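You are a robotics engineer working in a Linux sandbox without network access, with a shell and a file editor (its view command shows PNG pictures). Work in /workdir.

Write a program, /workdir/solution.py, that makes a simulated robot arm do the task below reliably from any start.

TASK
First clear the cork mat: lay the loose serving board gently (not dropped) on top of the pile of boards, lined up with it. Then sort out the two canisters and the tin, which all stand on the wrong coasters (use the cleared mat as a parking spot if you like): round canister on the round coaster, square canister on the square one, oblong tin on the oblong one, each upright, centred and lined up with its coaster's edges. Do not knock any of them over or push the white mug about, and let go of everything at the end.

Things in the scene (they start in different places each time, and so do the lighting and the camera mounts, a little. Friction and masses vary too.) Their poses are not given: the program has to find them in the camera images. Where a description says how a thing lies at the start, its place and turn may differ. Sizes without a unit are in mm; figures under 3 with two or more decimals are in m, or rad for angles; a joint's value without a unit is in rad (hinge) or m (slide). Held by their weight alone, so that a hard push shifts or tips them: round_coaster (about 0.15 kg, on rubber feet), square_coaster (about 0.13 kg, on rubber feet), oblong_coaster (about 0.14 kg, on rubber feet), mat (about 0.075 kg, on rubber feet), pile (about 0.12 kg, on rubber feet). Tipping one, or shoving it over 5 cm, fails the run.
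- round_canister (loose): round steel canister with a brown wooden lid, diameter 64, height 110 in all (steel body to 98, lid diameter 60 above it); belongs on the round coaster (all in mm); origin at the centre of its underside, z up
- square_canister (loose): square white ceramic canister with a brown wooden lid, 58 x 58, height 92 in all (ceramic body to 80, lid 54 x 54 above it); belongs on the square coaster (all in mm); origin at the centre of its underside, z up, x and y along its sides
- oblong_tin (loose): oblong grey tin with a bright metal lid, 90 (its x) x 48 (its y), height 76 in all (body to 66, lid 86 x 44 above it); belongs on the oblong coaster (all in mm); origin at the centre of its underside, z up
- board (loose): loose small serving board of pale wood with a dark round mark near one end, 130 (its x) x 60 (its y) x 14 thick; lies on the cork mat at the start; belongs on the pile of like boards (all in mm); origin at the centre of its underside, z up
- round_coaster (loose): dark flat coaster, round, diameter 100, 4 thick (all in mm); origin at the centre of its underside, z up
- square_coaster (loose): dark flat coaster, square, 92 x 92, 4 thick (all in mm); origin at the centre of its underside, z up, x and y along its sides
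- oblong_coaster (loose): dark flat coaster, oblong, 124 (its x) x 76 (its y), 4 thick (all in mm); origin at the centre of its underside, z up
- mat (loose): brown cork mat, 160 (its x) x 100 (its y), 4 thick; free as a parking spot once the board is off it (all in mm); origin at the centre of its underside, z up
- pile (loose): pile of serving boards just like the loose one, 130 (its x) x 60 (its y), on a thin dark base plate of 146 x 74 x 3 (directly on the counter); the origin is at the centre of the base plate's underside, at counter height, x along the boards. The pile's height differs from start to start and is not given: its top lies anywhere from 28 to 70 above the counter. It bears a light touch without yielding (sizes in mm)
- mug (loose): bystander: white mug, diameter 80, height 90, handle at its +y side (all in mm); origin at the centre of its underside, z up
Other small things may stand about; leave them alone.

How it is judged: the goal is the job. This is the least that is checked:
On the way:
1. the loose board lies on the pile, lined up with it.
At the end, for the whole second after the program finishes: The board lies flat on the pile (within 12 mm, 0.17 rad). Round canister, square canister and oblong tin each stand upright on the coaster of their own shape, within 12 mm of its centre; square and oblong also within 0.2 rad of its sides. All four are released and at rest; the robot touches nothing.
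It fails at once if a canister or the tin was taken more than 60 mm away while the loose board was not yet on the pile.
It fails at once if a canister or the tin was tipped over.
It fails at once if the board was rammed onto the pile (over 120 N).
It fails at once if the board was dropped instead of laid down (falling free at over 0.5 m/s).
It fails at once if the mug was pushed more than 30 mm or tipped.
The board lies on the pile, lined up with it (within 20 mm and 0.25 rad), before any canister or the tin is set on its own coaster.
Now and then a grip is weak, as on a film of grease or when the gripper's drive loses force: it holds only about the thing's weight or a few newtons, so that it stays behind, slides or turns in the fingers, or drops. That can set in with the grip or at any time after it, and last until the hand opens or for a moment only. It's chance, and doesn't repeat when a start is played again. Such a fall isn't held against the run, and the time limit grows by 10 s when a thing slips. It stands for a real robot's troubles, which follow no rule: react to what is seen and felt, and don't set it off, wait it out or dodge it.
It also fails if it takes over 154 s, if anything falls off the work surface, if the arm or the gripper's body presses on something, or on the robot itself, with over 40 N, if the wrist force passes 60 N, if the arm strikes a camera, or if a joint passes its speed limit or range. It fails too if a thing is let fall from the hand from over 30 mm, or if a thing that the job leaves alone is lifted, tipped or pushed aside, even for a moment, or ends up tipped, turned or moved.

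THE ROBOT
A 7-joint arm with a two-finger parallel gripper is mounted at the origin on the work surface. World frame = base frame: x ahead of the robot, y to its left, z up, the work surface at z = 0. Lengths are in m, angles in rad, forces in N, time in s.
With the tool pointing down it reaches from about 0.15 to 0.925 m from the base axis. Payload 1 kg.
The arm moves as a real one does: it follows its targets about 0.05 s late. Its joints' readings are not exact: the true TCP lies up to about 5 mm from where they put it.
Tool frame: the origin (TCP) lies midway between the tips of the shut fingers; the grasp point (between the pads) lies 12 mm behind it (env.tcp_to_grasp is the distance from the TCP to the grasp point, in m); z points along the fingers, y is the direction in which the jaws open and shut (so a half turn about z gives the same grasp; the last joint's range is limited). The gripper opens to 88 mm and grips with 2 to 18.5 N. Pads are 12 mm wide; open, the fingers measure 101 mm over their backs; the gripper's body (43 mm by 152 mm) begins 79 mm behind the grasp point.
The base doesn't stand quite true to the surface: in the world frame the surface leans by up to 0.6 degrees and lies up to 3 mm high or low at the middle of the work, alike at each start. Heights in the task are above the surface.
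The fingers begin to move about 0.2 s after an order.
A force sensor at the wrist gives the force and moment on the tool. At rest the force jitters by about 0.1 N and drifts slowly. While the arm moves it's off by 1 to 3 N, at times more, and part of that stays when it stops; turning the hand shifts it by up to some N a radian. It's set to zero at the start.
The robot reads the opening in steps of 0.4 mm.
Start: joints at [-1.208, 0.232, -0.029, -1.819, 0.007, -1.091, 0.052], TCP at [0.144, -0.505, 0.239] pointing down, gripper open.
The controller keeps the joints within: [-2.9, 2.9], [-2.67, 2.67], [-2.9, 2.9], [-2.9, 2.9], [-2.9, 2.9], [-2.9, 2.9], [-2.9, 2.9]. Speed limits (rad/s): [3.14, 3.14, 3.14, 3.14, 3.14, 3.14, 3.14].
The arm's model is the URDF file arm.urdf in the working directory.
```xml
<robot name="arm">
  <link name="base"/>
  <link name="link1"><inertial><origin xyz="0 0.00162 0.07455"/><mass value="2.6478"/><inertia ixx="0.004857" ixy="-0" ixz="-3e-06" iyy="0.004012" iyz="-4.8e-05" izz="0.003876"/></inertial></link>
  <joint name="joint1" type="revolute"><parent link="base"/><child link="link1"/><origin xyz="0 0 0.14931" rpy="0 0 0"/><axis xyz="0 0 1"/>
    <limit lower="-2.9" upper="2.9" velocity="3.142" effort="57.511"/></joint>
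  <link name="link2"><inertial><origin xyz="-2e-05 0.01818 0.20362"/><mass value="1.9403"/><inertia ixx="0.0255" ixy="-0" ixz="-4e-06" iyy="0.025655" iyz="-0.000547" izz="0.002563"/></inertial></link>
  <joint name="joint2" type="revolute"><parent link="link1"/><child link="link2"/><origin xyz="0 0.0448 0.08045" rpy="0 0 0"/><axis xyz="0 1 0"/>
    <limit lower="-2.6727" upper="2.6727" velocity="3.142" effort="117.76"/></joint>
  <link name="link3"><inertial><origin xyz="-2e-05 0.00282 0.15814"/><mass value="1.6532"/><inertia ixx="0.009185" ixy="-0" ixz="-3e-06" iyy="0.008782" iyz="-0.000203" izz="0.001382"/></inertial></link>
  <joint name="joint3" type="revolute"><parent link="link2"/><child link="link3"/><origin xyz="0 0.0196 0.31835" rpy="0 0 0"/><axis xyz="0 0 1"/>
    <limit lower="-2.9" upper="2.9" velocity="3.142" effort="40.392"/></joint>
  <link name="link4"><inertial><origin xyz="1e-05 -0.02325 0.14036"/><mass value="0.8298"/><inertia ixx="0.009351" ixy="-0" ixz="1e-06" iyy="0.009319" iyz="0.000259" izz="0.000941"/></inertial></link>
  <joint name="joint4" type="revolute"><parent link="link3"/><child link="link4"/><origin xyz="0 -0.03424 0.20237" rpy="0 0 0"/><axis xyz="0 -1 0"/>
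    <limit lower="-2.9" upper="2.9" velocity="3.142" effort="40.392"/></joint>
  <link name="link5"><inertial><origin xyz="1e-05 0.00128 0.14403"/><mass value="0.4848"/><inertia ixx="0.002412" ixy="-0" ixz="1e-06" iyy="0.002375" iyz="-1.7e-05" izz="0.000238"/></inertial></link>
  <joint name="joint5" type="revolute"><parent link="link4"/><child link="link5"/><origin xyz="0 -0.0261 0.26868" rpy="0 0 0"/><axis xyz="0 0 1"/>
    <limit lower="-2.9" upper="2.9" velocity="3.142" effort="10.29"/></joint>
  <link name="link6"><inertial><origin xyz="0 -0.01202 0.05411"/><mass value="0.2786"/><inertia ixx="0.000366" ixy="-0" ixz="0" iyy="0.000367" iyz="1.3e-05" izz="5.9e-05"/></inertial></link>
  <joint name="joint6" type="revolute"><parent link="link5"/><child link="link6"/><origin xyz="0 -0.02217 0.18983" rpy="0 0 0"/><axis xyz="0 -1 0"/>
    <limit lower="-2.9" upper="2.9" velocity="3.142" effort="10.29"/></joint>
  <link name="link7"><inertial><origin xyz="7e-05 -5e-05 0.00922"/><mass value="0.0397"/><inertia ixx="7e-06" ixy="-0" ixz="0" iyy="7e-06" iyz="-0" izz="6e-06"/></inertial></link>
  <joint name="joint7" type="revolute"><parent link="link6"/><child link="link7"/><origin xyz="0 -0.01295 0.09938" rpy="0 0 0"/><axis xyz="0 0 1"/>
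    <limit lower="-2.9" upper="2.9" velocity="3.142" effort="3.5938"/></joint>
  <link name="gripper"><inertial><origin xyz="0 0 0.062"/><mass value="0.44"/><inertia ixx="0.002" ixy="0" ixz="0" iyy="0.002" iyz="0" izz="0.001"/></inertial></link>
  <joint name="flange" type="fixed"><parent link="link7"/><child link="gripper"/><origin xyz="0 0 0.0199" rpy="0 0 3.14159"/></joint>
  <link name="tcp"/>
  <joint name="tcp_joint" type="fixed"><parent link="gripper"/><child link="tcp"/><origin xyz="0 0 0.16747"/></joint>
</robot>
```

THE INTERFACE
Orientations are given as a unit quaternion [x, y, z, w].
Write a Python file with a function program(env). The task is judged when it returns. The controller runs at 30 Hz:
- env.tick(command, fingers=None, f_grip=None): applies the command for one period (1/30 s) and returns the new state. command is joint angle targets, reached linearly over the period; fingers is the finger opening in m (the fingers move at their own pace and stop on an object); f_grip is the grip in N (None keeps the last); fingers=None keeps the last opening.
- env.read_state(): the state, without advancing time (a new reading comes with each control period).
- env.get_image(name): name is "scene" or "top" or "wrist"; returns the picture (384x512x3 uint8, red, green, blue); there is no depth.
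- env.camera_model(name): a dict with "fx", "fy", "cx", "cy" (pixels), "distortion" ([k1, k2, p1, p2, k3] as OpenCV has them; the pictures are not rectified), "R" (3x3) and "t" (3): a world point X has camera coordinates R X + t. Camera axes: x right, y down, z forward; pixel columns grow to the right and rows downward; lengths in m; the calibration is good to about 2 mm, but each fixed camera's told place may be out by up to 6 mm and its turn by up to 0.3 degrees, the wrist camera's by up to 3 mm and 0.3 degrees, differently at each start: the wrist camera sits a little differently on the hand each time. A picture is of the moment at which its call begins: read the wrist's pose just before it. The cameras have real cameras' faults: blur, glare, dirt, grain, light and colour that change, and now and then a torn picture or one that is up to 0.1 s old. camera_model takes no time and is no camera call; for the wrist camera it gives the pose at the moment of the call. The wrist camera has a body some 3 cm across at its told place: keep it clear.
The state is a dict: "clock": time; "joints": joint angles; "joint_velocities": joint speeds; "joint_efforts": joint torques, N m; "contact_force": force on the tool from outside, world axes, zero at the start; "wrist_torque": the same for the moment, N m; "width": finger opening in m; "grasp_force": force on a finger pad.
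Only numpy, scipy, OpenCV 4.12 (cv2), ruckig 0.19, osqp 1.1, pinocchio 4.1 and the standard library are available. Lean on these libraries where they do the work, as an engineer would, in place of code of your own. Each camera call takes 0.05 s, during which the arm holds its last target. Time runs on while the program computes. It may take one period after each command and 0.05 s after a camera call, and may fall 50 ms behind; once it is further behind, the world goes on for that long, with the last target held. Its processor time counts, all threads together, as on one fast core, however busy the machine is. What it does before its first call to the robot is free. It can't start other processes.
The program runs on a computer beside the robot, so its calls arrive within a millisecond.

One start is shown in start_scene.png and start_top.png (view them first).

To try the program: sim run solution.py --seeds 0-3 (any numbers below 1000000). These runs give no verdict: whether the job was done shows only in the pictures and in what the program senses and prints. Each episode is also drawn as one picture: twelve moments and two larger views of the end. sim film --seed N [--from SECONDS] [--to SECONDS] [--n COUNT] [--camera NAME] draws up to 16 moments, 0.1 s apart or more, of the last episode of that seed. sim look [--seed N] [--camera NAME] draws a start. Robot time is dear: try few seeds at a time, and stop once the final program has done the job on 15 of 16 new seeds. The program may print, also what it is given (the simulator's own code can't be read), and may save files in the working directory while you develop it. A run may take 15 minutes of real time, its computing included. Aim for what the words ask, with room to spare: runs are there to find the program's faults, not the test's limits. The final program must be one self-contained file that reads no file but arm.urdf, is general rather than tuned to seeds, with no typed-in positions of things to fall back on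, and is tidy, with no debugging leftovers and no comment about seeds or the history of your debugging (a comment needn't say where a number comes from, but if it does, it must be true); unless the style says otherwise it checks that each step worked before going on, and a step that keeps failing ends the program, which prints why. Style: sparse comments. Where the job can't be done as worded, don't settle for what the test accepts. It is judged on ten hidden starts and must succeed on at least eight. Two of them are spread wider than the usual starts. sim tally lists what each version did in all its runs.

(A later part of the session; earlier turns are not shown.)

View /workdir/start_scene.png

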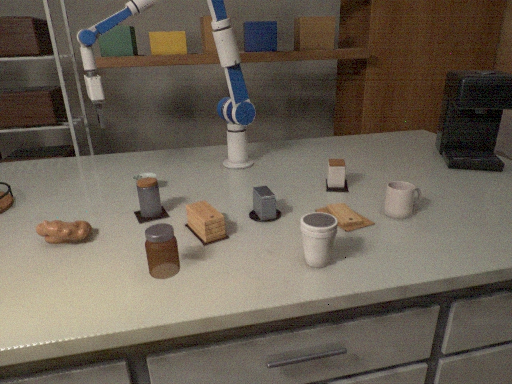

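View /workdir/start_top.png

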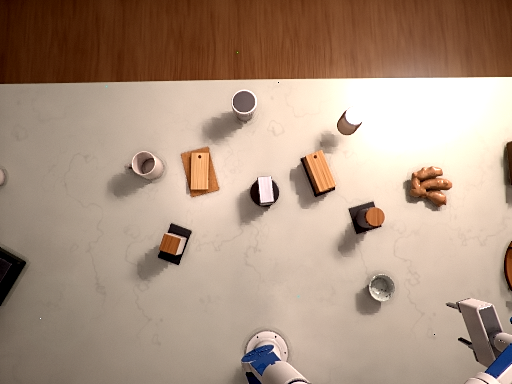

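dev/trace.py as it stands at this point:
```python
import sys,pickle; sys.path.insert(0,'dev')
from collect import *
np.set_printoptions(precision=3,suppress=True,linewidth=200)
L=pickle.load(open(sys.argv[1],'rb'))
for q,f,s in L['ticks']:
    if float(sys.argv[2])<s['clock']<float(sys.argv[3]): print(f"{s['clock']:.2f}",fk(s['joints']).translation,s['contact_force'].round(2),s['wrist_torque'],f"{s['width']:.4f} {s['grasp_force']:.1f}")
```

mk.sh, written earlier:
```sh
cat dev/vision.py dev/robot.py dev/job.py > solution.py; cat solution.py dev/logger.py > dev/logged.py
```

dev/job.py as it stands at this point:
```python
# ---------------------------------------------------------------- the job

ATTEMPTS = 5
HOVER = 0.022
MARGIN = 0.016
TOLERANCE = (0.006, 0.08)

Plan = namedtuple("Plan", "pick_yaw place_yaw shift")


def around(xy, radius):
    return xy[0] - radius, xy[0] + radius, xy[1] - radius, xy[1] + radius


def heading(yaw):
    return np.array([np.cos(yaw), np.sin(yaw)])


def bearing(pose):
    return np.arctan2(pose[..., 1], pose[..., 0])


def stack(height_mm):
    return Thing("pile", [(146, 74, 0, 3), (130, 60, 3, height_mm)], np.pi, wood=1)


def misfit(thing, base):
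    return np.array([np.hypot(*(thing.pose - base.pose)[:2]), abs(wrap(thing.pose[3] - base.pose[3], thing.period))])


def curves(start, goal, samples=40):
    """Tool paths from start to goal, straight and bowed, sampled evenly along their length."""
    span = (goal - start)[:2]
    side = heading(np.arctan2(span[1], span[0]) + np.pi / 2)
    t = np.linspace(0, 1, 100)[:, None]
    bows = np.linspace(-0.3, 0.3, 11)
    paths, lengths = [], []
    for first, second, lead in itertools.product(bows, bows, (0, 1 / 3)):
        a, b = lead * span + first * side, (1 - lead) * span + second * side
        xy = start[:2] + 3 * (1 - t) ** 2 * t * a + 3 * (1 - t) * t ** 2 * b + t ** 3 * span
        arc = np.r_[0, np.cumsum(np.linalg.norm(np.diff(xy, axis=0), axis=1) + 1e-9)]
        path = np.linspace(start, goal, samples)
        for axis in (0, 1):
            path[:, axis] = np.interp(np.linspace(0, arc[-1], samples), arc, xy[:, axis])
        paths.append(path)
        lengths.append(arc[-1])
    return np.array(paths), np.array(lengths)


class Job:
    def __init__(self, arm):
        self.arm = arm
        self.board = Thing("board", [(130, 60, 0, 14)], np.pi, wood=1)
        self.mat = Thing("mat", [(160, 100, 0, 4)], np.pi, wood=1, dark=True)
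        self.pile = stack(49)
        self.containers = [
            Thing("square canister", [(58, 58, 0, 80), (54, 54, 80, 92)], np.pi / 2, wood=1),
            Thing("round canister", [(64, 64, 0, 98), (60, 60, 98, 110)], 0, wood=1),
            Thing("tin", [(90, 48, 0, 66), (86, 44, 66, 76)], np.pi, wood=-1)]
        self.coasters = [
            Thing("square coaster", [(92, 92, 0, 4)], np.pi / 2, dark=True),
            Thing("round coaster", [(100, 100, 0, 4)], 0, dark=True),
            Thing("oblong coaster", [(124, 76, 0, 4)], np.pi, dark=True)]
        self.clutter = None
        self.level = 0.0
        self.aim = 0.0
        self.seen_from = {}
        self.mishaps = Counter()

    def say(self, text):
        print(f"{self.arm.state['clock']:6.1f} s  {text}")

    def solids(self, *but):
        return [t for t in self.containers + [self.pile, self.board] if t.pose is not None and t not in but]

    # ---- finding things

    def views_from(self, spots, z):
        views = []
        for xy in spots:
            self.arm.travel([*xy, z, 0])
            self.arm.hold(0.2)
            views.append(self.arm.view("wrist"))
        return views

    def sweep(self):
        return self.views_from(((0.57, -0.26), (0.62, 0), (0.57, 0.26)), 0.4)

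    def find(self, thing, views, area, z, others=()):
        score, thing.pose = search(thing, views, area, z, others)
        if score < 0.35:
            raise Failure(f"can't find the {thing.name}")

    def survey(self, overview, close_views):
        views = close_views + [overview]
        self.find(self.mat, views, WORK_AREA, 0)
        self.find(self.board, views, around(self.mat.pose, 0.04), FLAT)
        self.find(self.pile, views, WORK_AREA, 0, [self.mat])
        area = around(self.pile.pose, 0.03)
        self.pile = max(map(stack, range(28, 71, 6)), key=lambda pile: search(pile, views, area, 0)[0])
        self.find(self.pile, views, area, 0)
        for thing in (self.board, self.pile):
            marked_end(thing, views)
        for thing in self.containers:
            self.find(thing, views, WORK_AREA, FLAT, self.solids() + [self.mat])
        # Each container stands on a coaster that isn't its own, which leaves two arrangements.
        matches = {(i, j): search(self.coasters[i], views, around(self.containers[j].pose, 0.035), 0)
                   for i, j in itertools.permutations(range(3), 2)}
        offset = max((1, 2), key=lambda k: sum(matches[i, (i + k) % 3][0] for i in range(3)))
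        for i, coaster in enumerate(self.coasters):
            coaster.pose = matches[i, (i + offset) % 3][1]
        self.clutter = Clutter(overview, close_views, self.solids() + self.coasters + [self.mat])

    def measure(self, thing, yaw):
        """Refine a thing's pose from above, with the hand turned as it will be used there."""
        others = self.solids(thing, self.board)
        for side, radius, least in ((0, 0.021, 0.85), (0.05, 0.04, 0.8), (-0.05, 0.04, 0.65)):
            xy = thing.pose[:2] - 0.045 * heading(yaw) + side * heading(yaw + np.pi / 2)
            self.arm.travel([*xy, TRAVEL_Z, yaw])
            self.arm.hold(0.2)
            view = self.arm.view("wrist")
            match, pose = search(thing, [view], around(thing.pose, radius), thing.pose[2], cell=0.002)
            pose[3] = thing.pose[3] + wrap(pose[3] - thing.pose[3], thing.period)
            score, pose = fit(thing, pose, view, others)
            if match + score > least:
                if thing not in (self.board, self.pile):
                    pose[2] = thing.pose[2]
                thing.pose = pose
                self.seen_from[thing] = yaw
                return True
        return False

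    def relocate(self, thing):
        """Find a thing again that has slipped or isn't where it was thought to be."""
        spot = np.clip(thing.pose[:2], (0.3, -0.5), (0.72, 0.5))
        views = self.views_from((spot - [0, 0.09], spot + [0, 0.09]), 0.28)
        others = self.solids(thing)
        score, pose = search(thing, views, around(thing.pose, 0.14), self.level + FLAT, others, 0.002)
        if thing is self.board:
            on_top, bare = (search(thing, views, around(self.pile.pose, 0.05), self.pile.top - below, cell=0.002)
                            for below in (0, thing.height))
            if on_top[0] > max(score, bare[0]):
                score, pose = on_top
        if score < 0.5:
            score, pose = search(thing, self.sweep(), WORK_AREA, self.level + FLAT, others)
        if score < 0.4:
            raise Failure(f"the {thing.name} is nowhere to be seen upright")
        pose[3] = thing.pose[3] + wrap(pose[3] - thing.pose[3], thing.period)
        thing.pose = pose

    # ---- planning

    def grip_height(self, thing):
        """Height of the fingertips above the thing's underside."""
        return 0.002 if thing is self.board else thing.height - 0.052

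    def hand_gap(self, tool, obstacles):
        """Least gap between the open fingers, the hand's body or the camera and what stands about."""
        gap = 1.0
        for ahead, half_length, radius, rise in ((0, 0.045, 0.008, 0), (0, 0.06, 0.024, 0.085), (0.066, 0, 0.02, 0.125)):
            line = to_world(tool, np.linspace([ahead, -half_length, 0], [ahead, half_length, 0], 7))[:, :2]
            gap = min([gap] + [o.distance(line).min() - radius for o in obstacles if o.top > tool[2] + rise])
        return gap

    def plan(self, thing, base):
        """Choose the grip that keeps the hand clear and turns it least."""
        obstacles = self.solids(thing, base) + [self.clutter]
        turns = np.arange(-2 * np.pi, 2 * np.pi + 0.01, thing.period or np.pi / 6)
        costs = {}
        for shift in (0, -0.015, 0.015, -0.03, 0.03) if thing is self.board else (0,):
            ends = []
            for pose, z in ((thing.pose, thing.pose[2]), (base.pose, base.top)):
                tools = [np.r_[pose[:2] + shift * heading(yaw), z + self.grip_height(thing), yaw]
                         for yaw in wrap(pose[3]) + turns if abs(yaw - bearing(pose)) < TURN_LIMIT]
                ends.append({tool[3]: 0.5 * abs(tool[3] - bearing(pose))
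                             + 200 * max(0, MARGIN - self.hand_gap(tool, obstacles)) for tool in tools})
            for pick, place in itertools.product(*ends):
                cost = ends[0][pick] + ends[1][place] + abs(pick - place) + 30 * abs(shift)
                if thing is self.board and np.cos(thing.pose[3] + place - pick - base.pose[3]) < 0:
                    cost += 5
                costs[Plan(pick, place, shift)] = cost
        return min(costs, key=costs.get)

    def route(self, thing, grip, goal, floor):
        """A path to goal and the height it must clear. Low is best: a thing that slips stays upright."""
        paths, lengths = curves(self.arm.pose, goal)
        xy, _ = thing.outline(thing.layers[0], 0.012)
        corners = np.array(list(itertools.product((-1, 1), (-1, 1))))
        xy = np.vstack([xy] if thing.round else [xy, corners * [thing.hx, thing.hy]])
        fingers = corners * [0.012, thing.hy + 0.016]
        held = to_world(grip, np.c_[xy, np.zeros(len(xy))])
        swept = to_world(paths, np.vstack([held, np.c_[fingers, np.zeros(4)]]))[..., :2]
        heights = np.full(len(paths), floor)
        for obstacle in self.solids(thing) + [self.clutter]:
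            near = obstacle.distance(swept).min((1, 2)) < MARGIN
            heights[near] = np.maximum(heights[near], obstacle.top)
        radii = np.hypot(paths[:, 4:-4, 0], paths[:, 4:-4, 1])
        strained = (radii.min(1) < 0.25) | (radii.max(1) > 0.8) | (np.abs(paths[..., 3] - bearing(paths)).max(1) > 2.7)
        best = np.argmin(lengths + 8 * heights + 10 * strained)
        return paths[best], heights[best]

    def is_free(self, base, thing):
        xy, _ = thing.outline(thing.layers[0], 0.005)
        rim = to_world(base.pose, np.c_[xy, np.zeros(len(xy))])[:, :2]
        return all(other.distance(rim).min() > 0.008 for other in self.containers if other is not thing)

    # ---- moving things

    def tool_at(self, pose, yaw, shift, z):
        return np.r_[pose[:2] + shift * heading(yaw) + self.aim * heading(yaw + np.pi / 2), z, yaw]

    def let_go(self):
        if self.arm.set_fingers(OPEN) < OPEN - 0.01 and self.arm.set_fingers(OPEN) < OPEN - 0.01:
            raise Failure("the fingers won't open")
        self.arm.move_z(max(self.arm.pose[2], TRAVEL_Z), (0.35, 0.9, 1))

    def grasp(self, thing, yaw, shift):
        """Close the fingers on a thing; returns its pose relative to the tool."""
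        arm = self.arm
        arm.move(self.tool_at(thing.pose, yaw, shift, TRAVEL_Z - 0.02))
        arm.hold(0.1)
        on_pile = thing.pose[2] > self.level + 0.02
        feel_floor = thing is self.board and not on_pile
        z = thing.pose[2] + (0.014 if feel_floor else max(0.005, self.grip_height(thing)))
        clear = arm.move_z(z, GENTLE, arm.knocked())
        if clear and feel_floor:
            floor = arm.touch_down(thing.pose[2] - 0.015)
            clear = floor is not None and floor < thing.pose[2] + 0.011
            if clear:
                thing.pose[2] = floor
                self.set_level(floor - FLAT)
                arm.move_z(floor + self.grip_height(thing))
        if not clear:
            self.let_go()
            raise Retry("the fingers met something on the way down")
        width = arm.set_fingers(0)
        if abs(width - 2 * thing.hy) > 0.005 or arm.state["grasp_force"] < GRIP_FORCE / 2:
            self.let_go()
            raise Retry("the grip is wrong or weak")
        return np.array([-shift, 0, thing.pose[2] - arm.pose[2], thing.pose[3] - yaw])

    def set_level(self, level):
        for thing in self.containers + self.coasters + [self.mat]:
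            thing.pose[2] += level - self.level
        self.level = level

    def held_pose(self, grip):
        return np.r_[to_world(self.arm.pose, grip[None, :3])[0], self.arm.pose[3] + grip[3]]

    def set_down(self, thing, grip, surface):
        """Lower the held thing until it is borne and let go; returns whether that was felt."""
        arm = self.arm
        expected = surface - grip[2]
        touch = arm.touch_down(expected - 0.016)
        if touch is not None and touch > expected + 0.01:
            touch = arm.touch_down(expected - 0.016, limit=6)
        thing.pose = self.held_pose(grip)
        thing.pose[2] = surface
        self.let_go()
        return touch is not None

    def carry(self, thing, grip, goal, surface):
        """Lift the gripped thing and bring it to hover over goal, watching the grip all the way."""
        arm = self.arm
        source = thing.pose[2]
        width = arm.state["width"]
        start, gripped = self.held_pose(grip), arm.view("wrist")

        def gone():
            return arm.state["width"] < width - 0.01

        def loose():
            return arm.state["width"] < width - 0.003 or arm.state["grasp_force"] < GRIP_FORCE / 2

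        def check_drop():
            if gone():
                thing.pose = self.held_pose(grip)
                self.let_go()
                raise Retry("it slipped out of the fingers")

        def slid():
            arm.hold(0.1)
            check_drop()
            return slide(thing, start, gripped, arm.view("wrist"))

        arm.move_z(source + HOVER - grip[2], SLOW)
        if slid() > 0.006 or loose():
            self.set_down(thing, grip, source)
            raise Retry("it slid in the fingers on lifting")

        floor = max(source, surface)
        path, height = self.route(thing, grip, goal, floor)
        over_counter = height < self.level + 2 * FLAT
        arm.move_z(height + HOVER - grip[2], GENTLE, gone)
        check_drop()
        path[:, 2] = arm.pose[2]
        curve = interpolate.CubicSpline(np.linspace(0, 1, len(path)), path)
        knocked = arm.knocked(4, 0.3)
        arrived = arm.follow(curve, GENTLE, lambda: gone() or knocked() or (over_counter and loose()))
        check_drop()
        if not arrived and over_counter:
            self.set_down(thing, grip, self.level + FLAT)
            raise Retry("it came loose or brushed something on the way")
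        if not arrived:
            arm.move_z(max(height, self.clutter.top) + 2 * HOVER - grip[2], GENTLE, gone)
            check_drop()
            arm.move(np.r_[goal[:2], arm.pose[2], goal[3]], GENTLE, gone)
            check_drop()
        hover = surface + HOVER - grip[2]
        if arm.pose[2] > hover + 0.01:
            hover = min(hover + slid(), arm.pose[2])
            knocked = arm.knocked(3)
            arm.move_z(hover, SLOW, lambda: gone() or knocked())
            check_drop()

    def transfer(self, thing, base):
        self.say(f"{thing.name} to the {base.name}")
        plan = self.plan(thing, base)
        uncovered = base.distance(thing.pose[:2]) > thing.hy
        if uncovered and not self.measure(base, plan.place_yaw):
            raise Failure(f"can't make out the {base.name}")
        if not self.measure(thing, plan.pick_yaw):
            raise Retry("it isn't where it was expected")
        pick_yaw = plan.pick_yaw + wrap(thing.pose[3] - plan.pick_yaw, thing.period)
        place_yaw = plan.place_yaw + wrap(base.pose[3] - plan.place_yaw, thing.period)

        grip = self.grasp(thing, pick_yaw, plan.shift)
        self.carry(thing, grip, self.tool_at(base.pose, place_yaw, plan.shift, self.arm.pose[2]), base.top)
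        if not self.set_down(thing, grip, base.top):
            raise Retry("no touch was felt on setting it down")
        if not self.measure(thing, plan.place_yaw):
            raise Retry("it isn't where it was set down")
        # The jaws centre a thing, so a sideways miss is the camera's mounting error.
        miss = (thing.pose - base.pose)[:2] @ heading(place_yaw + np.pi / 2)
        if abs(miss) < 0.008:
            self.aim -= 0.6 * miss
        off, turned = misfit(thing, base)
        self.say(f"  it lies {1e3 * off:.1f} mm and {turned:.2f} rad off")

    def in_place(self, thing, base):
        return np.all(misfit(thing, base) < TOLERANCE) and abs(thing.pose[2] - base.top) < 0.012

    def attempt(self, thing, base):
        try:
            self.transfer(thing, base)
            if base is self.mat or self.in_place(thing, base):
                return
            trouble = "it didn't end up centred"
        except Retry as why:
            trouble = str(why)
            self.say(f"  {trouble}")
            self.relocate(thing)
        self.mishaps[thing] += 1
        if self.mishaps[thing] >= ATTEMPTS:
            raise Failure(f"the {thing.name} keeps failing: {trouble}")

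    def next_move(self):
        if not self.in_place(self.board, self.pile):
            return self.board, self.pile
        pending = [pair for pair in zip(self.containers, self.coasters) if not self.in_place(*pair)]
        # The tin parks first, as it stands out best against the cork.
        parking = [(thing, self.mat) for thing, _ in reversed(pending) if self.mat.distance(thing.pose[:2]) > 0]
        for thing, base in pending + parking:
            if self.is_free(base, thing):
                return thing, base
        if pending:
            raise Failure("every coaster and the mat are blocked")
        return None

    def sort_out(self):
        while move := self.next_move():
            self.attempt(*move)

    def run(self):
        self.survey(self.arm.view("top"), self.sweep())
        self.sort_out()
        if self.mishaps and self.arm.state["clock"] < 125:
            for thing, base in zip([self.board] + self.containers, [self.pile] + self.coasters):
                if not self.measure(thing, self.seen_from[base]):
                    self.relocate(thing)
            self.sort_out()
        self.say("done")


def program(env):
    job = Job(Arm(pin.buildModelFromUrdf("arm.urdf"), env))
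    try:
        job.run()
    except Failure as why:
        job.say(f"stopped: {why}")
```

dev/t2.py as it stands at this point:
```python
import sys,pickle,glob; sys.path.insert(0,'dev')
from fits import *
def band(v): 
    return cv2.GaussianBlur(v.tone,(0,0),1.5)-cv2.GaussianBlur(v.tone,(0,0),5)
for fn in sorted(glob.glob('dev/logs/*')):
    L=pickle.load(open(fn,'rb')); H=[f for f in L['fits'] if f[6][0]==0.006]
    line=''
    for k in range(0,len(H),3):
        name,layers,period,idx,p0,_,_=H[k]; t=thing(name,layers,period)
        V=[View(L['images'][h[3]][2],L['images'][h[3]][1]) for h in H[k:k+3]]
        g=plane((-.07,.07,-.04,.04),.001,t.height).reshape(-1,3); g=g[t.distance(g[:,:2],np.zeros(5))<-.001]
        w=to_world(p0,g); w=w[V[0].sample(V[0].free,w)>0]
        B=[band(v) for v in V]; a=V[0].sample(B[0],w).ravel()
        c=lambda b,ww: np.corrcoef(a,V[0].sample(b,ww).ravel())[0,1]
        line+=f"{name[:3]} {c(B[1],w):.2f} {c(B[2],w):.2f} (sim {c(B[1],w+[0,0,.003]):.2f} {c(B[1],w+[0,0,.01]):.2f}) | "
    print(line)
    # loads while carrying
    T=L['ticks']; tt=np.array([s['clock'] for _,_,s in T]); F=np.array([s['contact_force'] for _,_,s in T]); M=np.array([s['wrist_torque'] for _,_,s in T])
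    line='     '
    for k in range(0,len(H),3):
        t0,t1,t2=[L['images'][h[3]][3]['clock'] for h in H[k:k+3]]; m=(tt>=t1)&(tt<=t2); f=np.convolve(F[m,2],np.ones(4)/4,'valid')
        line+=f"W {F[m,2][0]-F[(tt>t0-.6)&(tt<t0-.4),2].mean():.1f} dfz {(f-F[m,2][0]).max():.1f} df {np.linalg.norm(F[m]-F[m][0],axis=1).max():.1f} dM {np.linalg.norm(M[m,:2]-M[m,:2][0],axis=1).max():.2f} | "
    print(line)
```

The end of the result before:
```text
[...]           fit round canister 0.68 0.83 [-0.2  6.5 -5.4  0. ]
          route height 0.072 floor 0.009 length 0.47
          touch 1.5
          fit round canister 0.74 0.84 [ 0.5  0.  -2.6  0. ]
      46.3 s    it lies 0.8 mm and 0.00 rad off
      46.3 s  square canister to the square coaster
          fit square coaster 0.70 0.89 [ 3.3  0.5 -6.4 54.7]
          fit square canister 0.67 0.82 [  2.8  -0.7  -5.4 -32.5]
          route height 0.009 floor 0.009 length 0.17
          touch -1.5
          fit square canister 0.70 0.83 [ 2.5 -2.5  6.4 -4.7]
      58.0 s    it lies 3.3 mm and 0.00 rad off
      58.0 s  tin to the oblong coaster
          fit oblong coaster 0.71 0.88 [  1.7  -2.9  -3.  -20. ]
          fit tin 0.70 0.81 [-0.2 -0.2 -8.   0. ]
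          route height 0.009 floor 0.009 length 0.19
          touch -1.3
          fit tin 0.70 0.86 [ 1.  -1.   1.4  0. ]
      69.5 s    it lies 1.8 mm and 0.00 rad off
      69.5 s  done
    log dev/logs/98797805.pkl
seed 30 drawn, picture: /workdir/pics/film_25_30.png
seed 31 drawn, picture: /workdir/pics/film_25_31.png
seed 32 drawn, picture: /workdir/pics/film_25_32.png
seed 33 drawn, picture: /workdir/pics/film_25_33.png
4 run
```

```bash
cd /workdir; python3 dev/trace.py dev/logs/126161369.pkl 60 66 | awk 'NR%3==0';echo; python3 dev/trace.py dev/logs/126161369.pkl 73.5 79 | awk 'NR%4==0'; python3 - <<'E'
import pickle,cv2,numpy as np
L=pickle.load(open('dev/logs/126161369.pkl','rb'))
I=[i for i in L['images'] if 57<i[3]['clock']<90]; ims=[cv2.putText(i[2].copy(),f"{i[3]['clock']:.1f}",(5,15),0,.5,(255,0,0)) for i in I][:16]
while len(ims)%4: ims.append(ims[0]*0)
cv2.imwrite('dev/m.png',np.vstack([np.hstack(ims[i:i+4]) for i in range(0,len(ims),4)])[...,::-1])
E
```

View /workdir/dev/m.png

```text
60.08 [ 0.449 -0.18   0.102] [ 0.77 -0.29 -0.01] [-0.003  0.008 -0.013] 0.0880 0.0
60.18 [ 0.449 -0.18   0.08 ] [ 0.31  0.75 -0.78] [-0.009  0.004 -0.005] 0.0880 0.0
60.28 [ 0.449 -0.18   0.059] [ 0.1   0.66 -0.56] [-0.001  0.003 -0.013] 0.0880 0.0
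60.38 [ 0.448 -0.179  0.044] [ 0.15  0.33 -0.74] [ 0.007  0.011 -0.003] 0.0880 0.0
60.48 [ 0.448 -0.179  0.035] [ 0.39  0.32 -0.62] [ 0.003 -0.002 -0.01 ] 0.0880 0.0
60.58 [ 0.448 -0.18   0.032] [ 0.18 -0.17 -0.3 ] [ 0.003 -0.004 -0.001] 0.0880 0.0
60.68 [ 0.448 -0.18   0.032] [ 0.06 -0.18 -0.06] [-0.004 -0.011 -0.004] 0.0880 0.0
60.78 [ 0.448 -0.18   0.032] [ 0.07 -0.31 -0.04] [ 0.006 -0.002  0.002] 0.0880 0.0
60.88 [ 0.448 -0.18   0.032] [ 0.03 -0.24 -0.09] [-0.002 -0.004  0.003] 0.0816 0.0
60.98 [ 0.448 -0.18   0.032] [ 0.08 -0.3  -0.02] [ 0.     0.    -0.001] 0.0648 0.0
61.08 [ 0.448 -0.18   0.032] [-0.52  1.01  2.  ] [0.028 0.044 0.026] 0.0480 18.5
61.18 [ 0.448 -0.18   0.032] [0.07 0.23 0.85] [ 0.056 -0.01   0.01 ] 0.0480 18.5
61.43 [ 0.448 -0.18   0.032] [ 0.53 -0.33 -1.1 ] [-0.106 -0.119  0.013] 0.0480 18.5
61.53 [ 0.447 -0.18   0.033] [ 0.28 -0.63 -1.84] [-0.099 -0.065 -0.   ] 0.0480 18.5
61.63 [ 0.446 -0.18   0.039] [ 0.07 -0.58 -2.12] [-0.087 -0.022  0.001] 0.0480 18.5
61.73 [ 0.447 -0.18   0.048] [-0.34  0.04 -1.29] [0.036 0.031 0.005] 0.0480 18.5
61.83 [ 0.448 -0.18   0.053] [-0.37 -0.27 -1.87] [ 0.025  0.023 -0.001] 0.0480 18.5
61.93 [ 0.448 -0.18   0.054] [-0.14  0.05 -1.94] [0.012 0.    0.   ] 0.0480 18.5
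62.18 [ 0.448 -0.18   0.054] [-0.39  0.11 -1.97] [ 0.025  0.033 -0.001] 0.0480 18.5
62.28 [ 0.448 -0.18   0.054] [-0.83  0.63  0.12] [0.076 0.121 0.006] 0.0480 18.5
62.38 [ 0.448 -0.18   0.054] [ 0.01  0.07 -1.69] [ 0.027 -0.012  0.011] 0.0480 18.5
62.48 [ 0.448 -0.18   0.054] [-0.07  0.12 -1.63] [ 0.008 -0.015  0.008] 0.0480 18.5
62.58 [ 0.449 -0.18   0.054] [-0.43  0.88  1.5 ] [0.152 0.073 0.005] 0.0480 18.5
62.68 [ 0.449 -0.18   0.054] [ 0.06  0.28 -0.9 ] [ 0.051 -0.029  0.001] 0.0480 18.5
62.78 [ 0.449 -0.18   0.054] [-0.85  1.05  1.88] [ 0.175  0.125 -0.004] 0.0480 18.5
62.88 [ 0.449 -0.181  0.053] [-0.58  0.89  2.03] [ 0.181  0.114 -0.003] 0.0480 18.5
62.98 [ 0.45  -0.181  0.051] [-0.7   0.61  1.35] [0.14  0.051 0.002] 0.0480 18.5
63.08 [ 0.449 -0.181  0.048] [-0.05  0.35  1.99] [ 0.007 -0.006  0.002] 0.0480 18.5
63.18 [ 0.449 -0.181  0.046] [ 0.16 -0.17  1.93] [-0.091 -0.044  0.001] 0.0480 18.5
63.28 [ 0.449 -0.181  0.045] [ 0.38 -0.41  1.64] [-0.193 -0.088 -0.004] 0.0480 18.5
63.38 [ 0.449 -0.181  0.043] [ 0.73 -1.25  1.42] [-0.298 -0.13  -0.007] 0.0480 18.5
63.48 [ 0.449 -0.181  0.041] [ 0.25 -1.3   1.65] [-0.326 -0.146 -0.   ] 0.0480 18.5
63.58 [ 0.449 -0.181  0.039] [ 0.86 -1.22  2.03] [-0.334 -0.154 -0.006] 0.0480 18.5
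63.68 [ 0.449 -0.181  0.037] [ 0.71 -1.05  1.86] [-0.338 -0.153 -0.015] 0.0480 18.5
63.78 [ 0.448 -0.18   0.035] [ 1.01 -1.28  1.9 ] [-0.334 -0.145 -0.005] 0.0480 18.5
63.88 [ 0.448 -0.18   0.033] [ 0.38 -1.25  2.23] [-0.339 -0.149  0.008] 0.0480 18.5
63.98 [ 0.448 -0.18   0.031] [ 0.71 -1.24  2.28] [-0.343 -0.144 -0.01 ] 0.0480 18.5
64.08 [ 0.448 -0.18   0.03 ] [ 0.33 -1.35  2.09] [-0.341 -0.151 -0.004] 0.0480 18.5
64.18 [ 0.448 -0.18   0.028] [ 0.39 -1.31  1.71] [-0.335 -0.144 -0.009] 0.0480 18.5
64.28 [ 0.448 -0.18   0.026] [ 0.52 -1.33  1.86] [-0.329 -0.149  0.003] 0.0480 18.5
64.38 [ 0.448 -0.18   0.024] [ 0.51 -1.08  1.7 ] [-0.334 -0.146 -0.01 ] 0.0480 18.5
64.48 [ 0.448 -0.18   0.022] [ 0.71 -1.23  1.47] [-0.34  -0.154 -0.006] 0.0480 18.5
64.58 [ 0.448 -0.18   0.021] [ 0.61 -1.17  1.64] [-0.327 -0.141 -0.006] 0.0480 18.5
64.68 [ 0.448 -0.18   0.019] [ 0.71 -1.06  1.79] [-0.327 -0.149 -0.013] 0.0480 18.5
64.78 [ 0.448 -0.18   0.017] [ 0.68 -1.36  1.44] [-0.326 -0.144 -0.004] 0.0480 18.5
64.88 [ 0.448 -0.18   0.015] [ 0.7  -1.44  1.38] [-0.345 -0.16  -0.007] 0.0480 18.5
64.98 [ 0.448 -0.18   0.015] [ 0.58 -1.07  1.52] [-0.298 -0.143 -0.005] 0.0480 18.5
65.08 [ 0.448 -0.18   0.015] [ 0.04  0.52 -0.09] [0.013 0.004 0.003] 0.0500 0.0
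65.18 [ 0.447 -0.18   0.014] [-0.2  -0.17 -0.1 ] [-0.01   0.01  -0.001] 0.0652 0.0
65.28 [ 0.447 -0.18   0.014] [ 0.06 -0.18 -0.09] [-0.     0.003  0.004] 0.0824 0.0
65.38 [ 0.447 -0.18   0.014] [ 0.06 -0.12  0.  ] [-0.002 -0.003  0.002] 0.0872 0.0
65.48 [ 0.447 -0.18   0.014] [-0.01 -0.02 -0.  ] [-0.    -0.004 -0.002] 0.0880 0.0
65.58 [ 0.447 -0.18   0.014] [ 0.06 -0.03 -0.06] [-0.008  0.     0.   ] 0.0880 0.0
65.68 [ 0.447 -0.18   0.016] [ 0.45 -0.27 -0.39] [ 0.    -0.003  0.   ] 0.0880 0.0
65.78 [ 0.447 -0.18   0.025] [ 0.51 -0.86 -1.39] [-0.01   0.002 -0.   ] 0.0880 0.0
65.88 [ 0.447 -0.18   0.045] [ 0.15  0.22 -0.76] [-0.012 -0.003 -0.002] 0.0880 0.0
65.98 [ 0.447 -0.18   0.072] [-1.44  0.75 -0.37] [-0.016 -0.006 -0.001] 0.0880 0.0

73.62 [ 0.449 -0.179  0.13 ] [-0.27  0.42  0.23] [-0.005  0.01  -0.004] 0.0880 0.0
73.75 [ 0.448 -0.179  0.103] [-0.61  1.22 -0.38] [-0.012 -0.003 -0.007] 0.0880 0.0
73.88 [ 0.448 -0.178  0.073] [-0.39  0.91 -0.39] [-0.002 -0.003 -0.006] 0.0880 0.0
74.02 [ 0.447 -0.178  0.048] [ 0.15 -0.06  0.54] [-0.003 -0.003  0.002] 0.0880 0.0
74.15 [ 0.447 -0.178  0.035] [ 0.27 -0.14 -0.17] [-0.008 -0.003  0.005] 0.0880 0.0
74.28 [ 0.447 -0.178  0.031] [0.07 0.06 0.16] [ 0.002 -0.001 -0.004] 0.0880 0.0
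74.42 [ 0.448 -0.179  0.031] [-0.03 -0.03 -0.02] [-0.005 -0.004  0.002] 0.0880 0.0
74.55 [ 0.448 -0.179  0.031] [-0.02 -0.11  0.01] [-0.     0.001  0.003] 0.0816 0.0
74.68 [ 0.448 -0.179  0.031] [ 0.   -0.07 -0.  ] [-0.006  0.006 -0.006] 0.0588 0.0
74.82 [ 0.448 -0.179  0.032] [0.03 0.42 1.58] [ 0.074 -0.03   0.012] 0.0480 18.5
75.10 [ 0.447 -0.179  0.032] [ 0.42 -0.61 -0.87] [-0.117 -0.109  0.009] 0.0480 8.0
75.23 [ 0.446 -0.179  0.035] [-0.04 -0.53 -0.92] [-0.168 -0.076 -0.006] 0.0480 8.0
75.37 [ 0.446 -0.179  0.045] [-0.07  0.37 -0.1 ] [ 0.019  0.013 -0.005] 0.0480 8.0
75.50 [ 0.447 -0.179  0.053] [-0.29  0.24 -0.23] [ 0.075  0.043 -0.001] 0.0480 8.0
75.63 [ 0.447 -0.179  0.054] [-0.18  0.71 -0.59] [0.079 0.032 0.002] 0.0480 8.0
75.92 [ 0.447 -0.179  0.054] [-0.56  0.58 -0.62] [ 0.054  0.08  -0.007] 0.0480 8.0
76.05 [ 0.448 -0.179  0.053] [-0.52  1.02  0.57] [ 0.131  0.07  -0.008] 0.0480 8.0
76.18 [ 0.448 -0.18   0.05 ] [-0.66  0.91  0.87] [ 0.126  0.073 -0.008] 0.0480 8.0
76.32 [ 0.448 -0.18   0.048] [-0.01  0.32  0.99] [ 0.034  0.012 -0.002] 0.0480 8.0
76.45 [ 0.448 -0.18   0.045] [ 0.02 -0.1   0.33] [-0.081 -0.04  -0.002] 0.0480 8.0
76.58 [ 0.448 -0.18   0.043] [ 0.4  -0.59  0.83] [-0.188 -0.08  -0.007] 0.0480 8.0
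76.72 [ 0.448 -0.179  0.04 ] [ 0.75 -0.65  0.86] [-0.258 -0.12  -0.003] 0.0480 8.0
76.85 [ 0.448 -0.179  0.038] [ 0.64 -0.97  0.78] [-0.251 -0.112 -0.007] 0.0480 8.0
76.98 [ 0.447 -0.179  0.035] [ 0.63 -0.81  0.58] [-0.256 -0.105 -0.006] 0.0480 8.0
77.12 [ 0.447 -0.179  0.033] [ 0.48 -0.83  0.67] [-0.257 -0.117 -0.003] 0.0480 8.0
77.25 [ 0.447 -0.179  0.03 ] [ 0.47 -0.63  0.53] [-0.265 -0.108 -0.007] 0.0480 8.0
77.38 [ 0.447 -0.179  0.028] [ 0.46 -1.09  0.92] [-0.252 -0.105 -0.002] 0.0480 8.0
77.52 [ 0.447 -0.179  0.026] [ 0.58 -0.96  0.9 ] [-0.264 -0.107 -0.005] 0.0480 8.0
77.65 [ 0.447 -0.179  0.023] [ 0.58 -1.15  0.72] [-0.264 -0.113 -0.014] 0.0480 8.0
77.78 [ 0.447 -0.179  0.021] [ 0.45 -0.58  0.54] [-0.267 -0.109 -0.003] 0.0480 8.0
77.92 [ 0.447 -0.179  0.018] [ 0.55 -0.86  0.69] [-0.261 -0.109 -0.012] 0.0480 8.0
78.05 [ 0.447 -0.179  0.016] [ 0.42 -0.58  0.94] [-0.26  -0.111 -0.006] 0.0480 8.0
78.18 [ 0.447 -0.179  0.015] [ 0.53 -1.13  0.57] [-0.236 -0.118 -0.009] 0.0480 8.0
78.32 [ 0.447 -0.178  0.015] [ 0.13 -0.29  0.02] [0.003 0.002 0.002] 0.0544 0.0
78.45 [ 0.447 -0.178  0.015] [ 0.07 -0.09  0.04] [-0.006  0.003 -0.003] 0.0772 0.0
78.58 [ 0.447 -0.178  0.015] [ 0.03 -0.16  0.08] [0.003 0.    0.001] 0.0872 0.0
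78.72 [ 0.447 -0.178  0.015] [-0.   -0.13 -0.03] [-0.001 -0.006 -0.008] 0.0880 0.0
78.85 [ 0.446 -0.178  0.015] [-0.04 -0.16 -0.42] [-0.006 -0.004  0.002] 0.0880 0.0
78.98 [ 0.446 -0.178  0.026] [-0.67  0.31 -0.76] [-0.004 -0.002 -0.006] 0.0880 0.0
```

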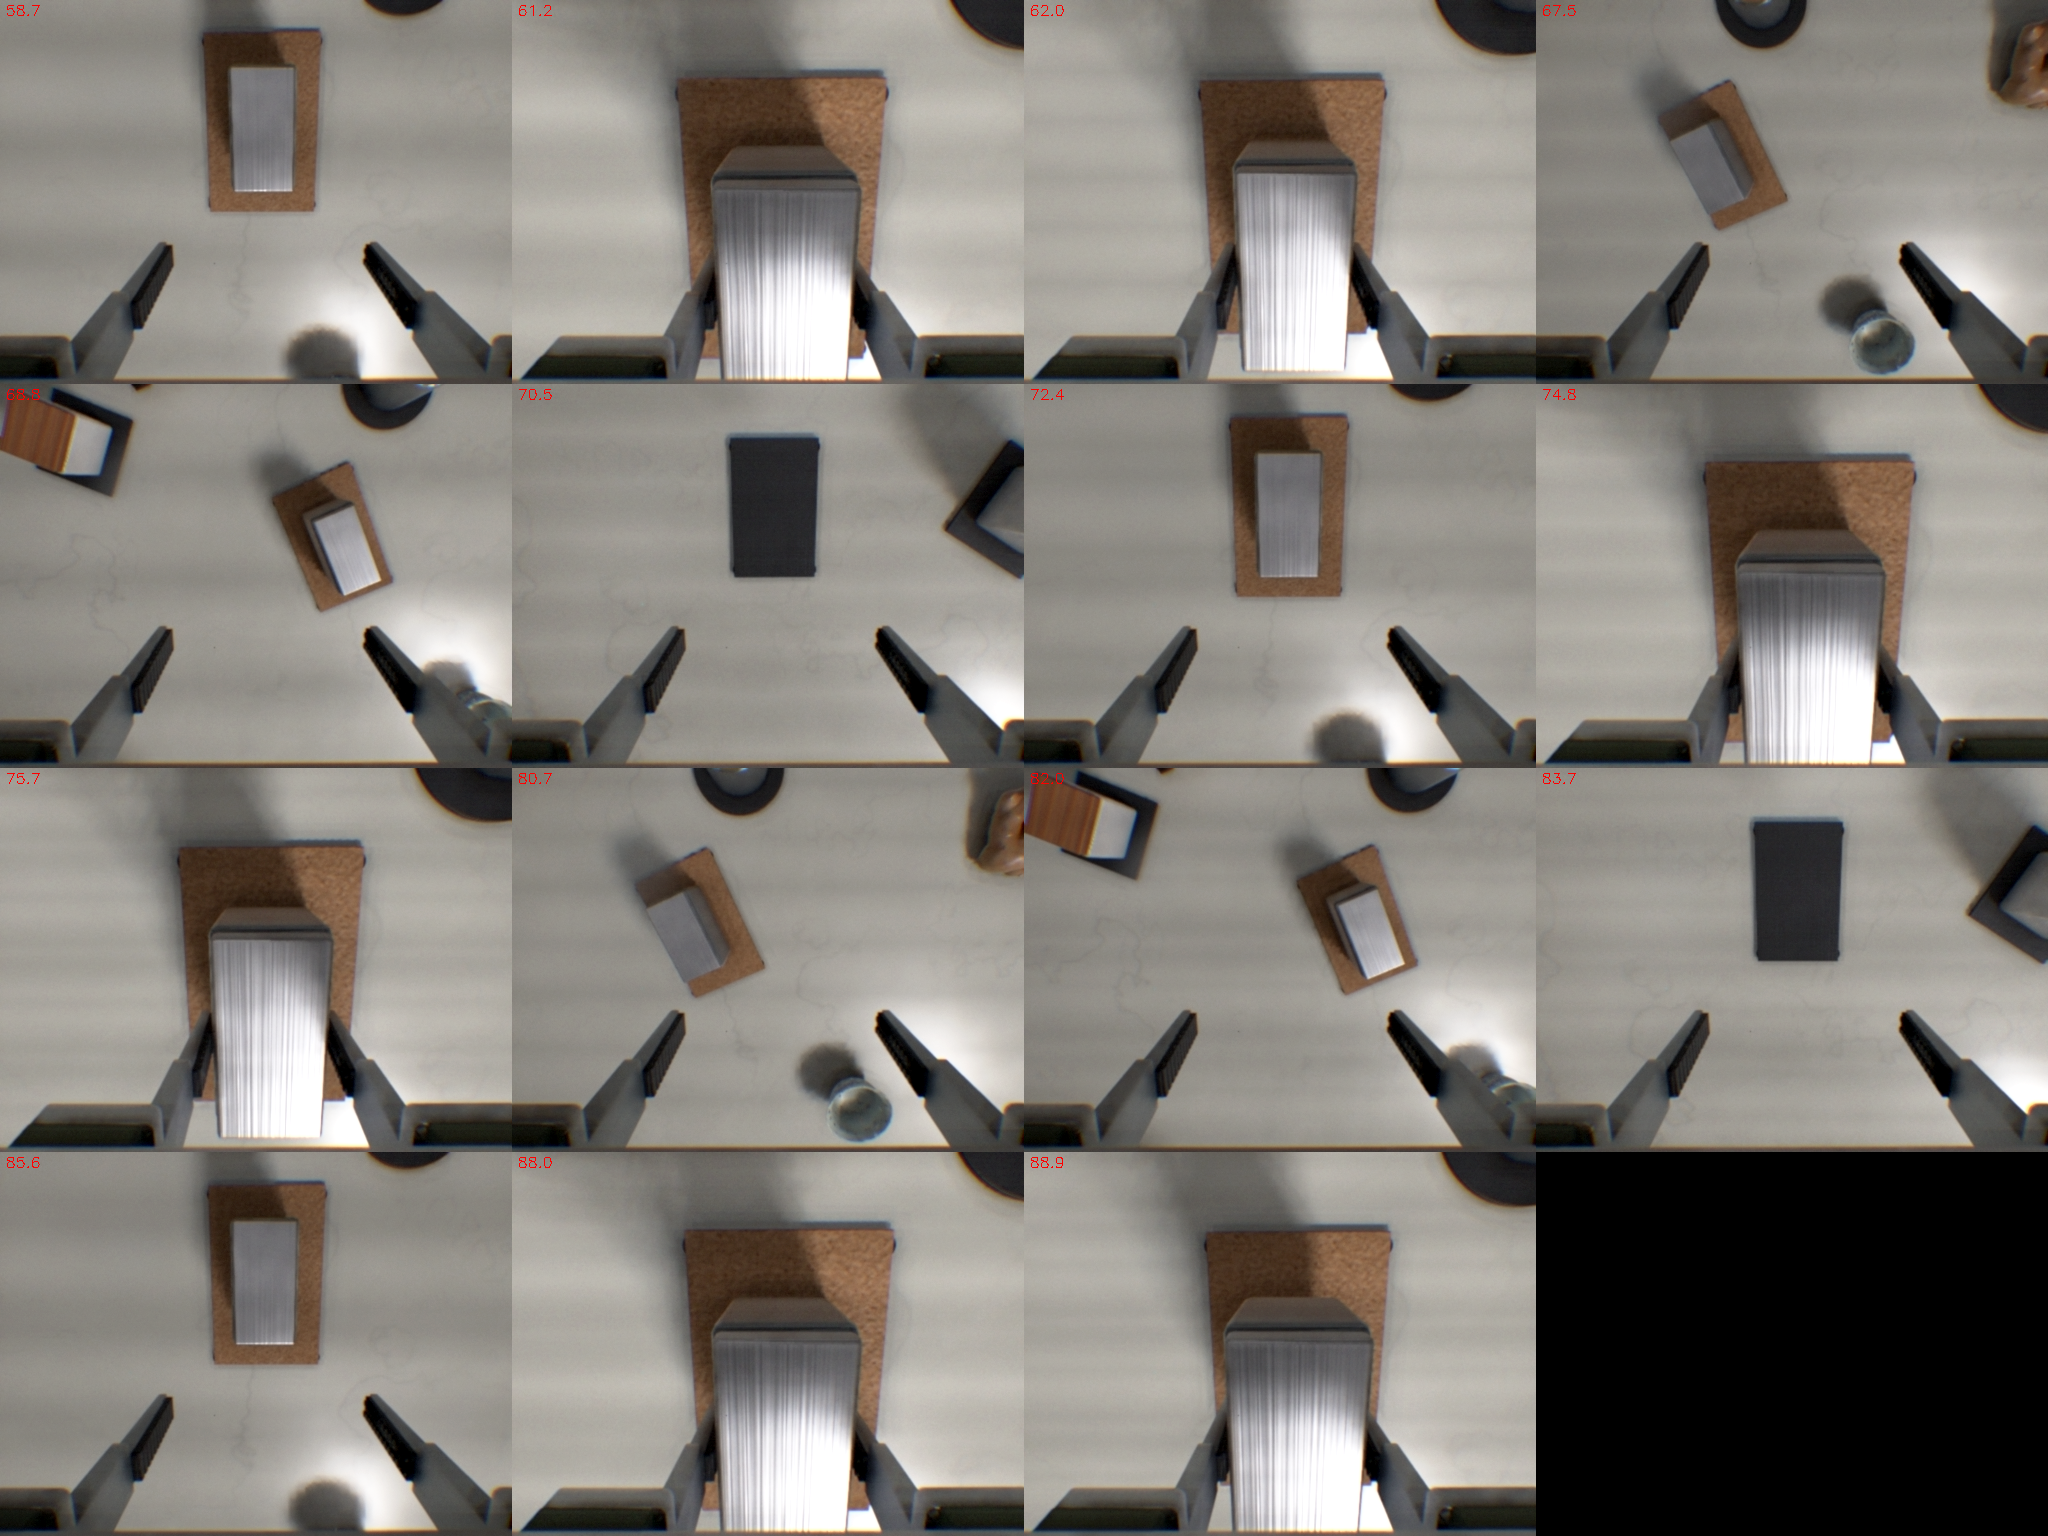

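```bash
cd /workdir; python3 - <<'E'
s=open('dev/job.py').read()
s=s.replace('''"""Lower the held thing until it is borne and let go; returns whether that was felt."""''','''"""Lower the held thing until it is borne, then let go."""''')
s=s.replace('''            touch = arm.touch_down(expected - 0.016, limit=6)
''','''            # It hangs low or askew in the fingers, so press it flat.
            arm.touch_down(expected + 0.004, limit=6)
''').replace("        return touch is not None\n","")
s=s.replace('''        if not self.set_down(thing, grip, base.top):
            raise Retry("no touch was felt on setting it down")
        if not self.measure(thing, plan.place_yaw):
''','''        self.set_down(thing, grip, base.top)
        if not self.measure(thing, plan.place_yaw) or abs(thing.pose[2] - base.top) > 0.008:
''').replace("abs(thing.pose[2] - base.top) < 0.012","abs(thing.pose[2] - base.top) <= 0.008")
s=s.replace("GRIP_FORCE / 2","FIRM").replace("HOVER = 0.022","FIRM = 0.7 * GRIP_FORCE\nHOVER = 0.022")
open('dev/job.py','w').write(s)
import pickle,glob,numpy as np
for f in glob.glob('dev/logs/*')+glob.glob('dev/old/*'):
    T=pickle.load(open(f,'rb'))['ticks']; g=np.array([s['grasp_force'] for _,_,s in T]); print(np.unique(g[g>3].round(0),return_counts=True))
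E
cat > dev/inject.py <<'E'

_program2 = program
def program(env):
    S = dict(n=0, t0=None, mode=None)
    _route = Job.route
    def route(s, thing, *a):
        r = _route(s, thing, *a); S['n'] += 1
        S['mode'] = MODES.get(S['n']); S['w'] = s.arm.state['width']
        S['t0'] = s.arm.state['clock'] + (S['mode'][1] if S['mode'] else 0)
        if S['mode']: print('      INJECT', S['mode'], 'at', round(S['t0'], 1))
        return r
    Job.route = route
    class E:
        def read_state(s): return s.mask(env.read_state())
        def camera_model(s, n): return env.camera_model(n)
        def get_image(s, n): return env.get_image(n)
        def mask(s, st):
            if S['mode'] and st['width'] > S['w'] - .006:
                st = dict(st); st['grasp_force'] = 18.5
            return st
        def tick(s, q, f=None, g=None):
            t = env.read_state()['clock']
            if f > .08: S['mode'] = None
            if S['mode'] and t > S['t0']:
                kind, _, dur = S['mode']
                if t < S['t0'] + dur:
                    if kind == 'weak': g = 2
                    else: f = S['w'] + .001
            return s.mask(env.tick(q, f, g))
    _program2(E())
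E
sh dev/mk.sh
(cat dev/logged.py dev/inject.py; echo "MODES={1:('open',1.2,.3),3:('open',.5,9),6:('weak',.5,9)}") > dev/injA.py
(cat dev/logged.py dev/inject.py; echo "MODES={1:('weak',.5,9),3:('open',.6,9),5:('open',.6,.1)}") > dev/injB.py
sim run dev/injA.py --seeds 34; sim run dev/injB.py --seeds 35
```

```text
(array([18., 19.]), array([708,  15]))
(array([ 3., 18., 19.]), array([  2, 782,   1]))
(array([ 3.,  4.,  8., 18., 19.]), array([  1,   2,  93, 702, 123]))
(array([ 3., 18., 19.]), array([  1, 755,  54]))
(array([ 3., 18., 19.]), array([  1, 705,  79]))
(array([ 4., 18., 19.]), array([  1, 806,   1]))
(array([18., 19.]), array([821,  10]))
(array([ 4., 18., 19.]), array([  2, 798,  11]))
(array([ 8., 18., 19.]), array([  1, 693,  42]))
(array([ 4., 18., 19.]), array([  2, 546,  57]))
(array([ 3., 18., 19.]), array([  1, 740,  59]))
(array([ 4., 18., 19.]), array([  1, 829,   3]))
seed 34: stopped at 0.00 s: the program stopped with an error, or used up its computing time (0.0 s)
  peaks (forces smoothed over 0.04 s; joint_speed as a share of its limit): {'wrist_N': 0.0, 'joint_speed': 0.0}
  printed:
    Traceback (most recent call last):
      File "/workdir/dev/injA.py", line 965, in program
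        _program2(E())
        ~~~~~~~~~^^^^^
      File "/workdir/dev/injA.py", line 901, in program
        class E:
      File "/workdir/dev/injA.py", line 902, in E
        tcp_to_grasp = env.tcp_to_grasp
                       ^^^^^^^^^^^^^^^^
    AttributeError: 'E' object has no attribute 'tcp_to_grasp'
1 run
seed 35: stopped at 0.00 s: the program stopped with an error, or used up its computing time (0.0 s)
  peaks (forces smoothed over 0.04 s; joint_speed as a share of its limit): {'wrist_N': 0.0, 'joint_speed': 0.0}
  printed:
    Traceback (most recent call last):
      File "/workdir/dev/injB.py", line 965, in program
        _program2(E())
        ~~~~~~~~~^^^^^
      File "/workdir/dev/injB.py", line 901, in program
        class E:
      File "/workdir/dev/injB.py", line 902, in E
        tcp_to_grasp = env.tcp_to_grasp
                       ^^^^^^^^^^^^^^^^
    AttributeError: 'E' object has no attribute 'tcp_to_grasp'
1 run
```

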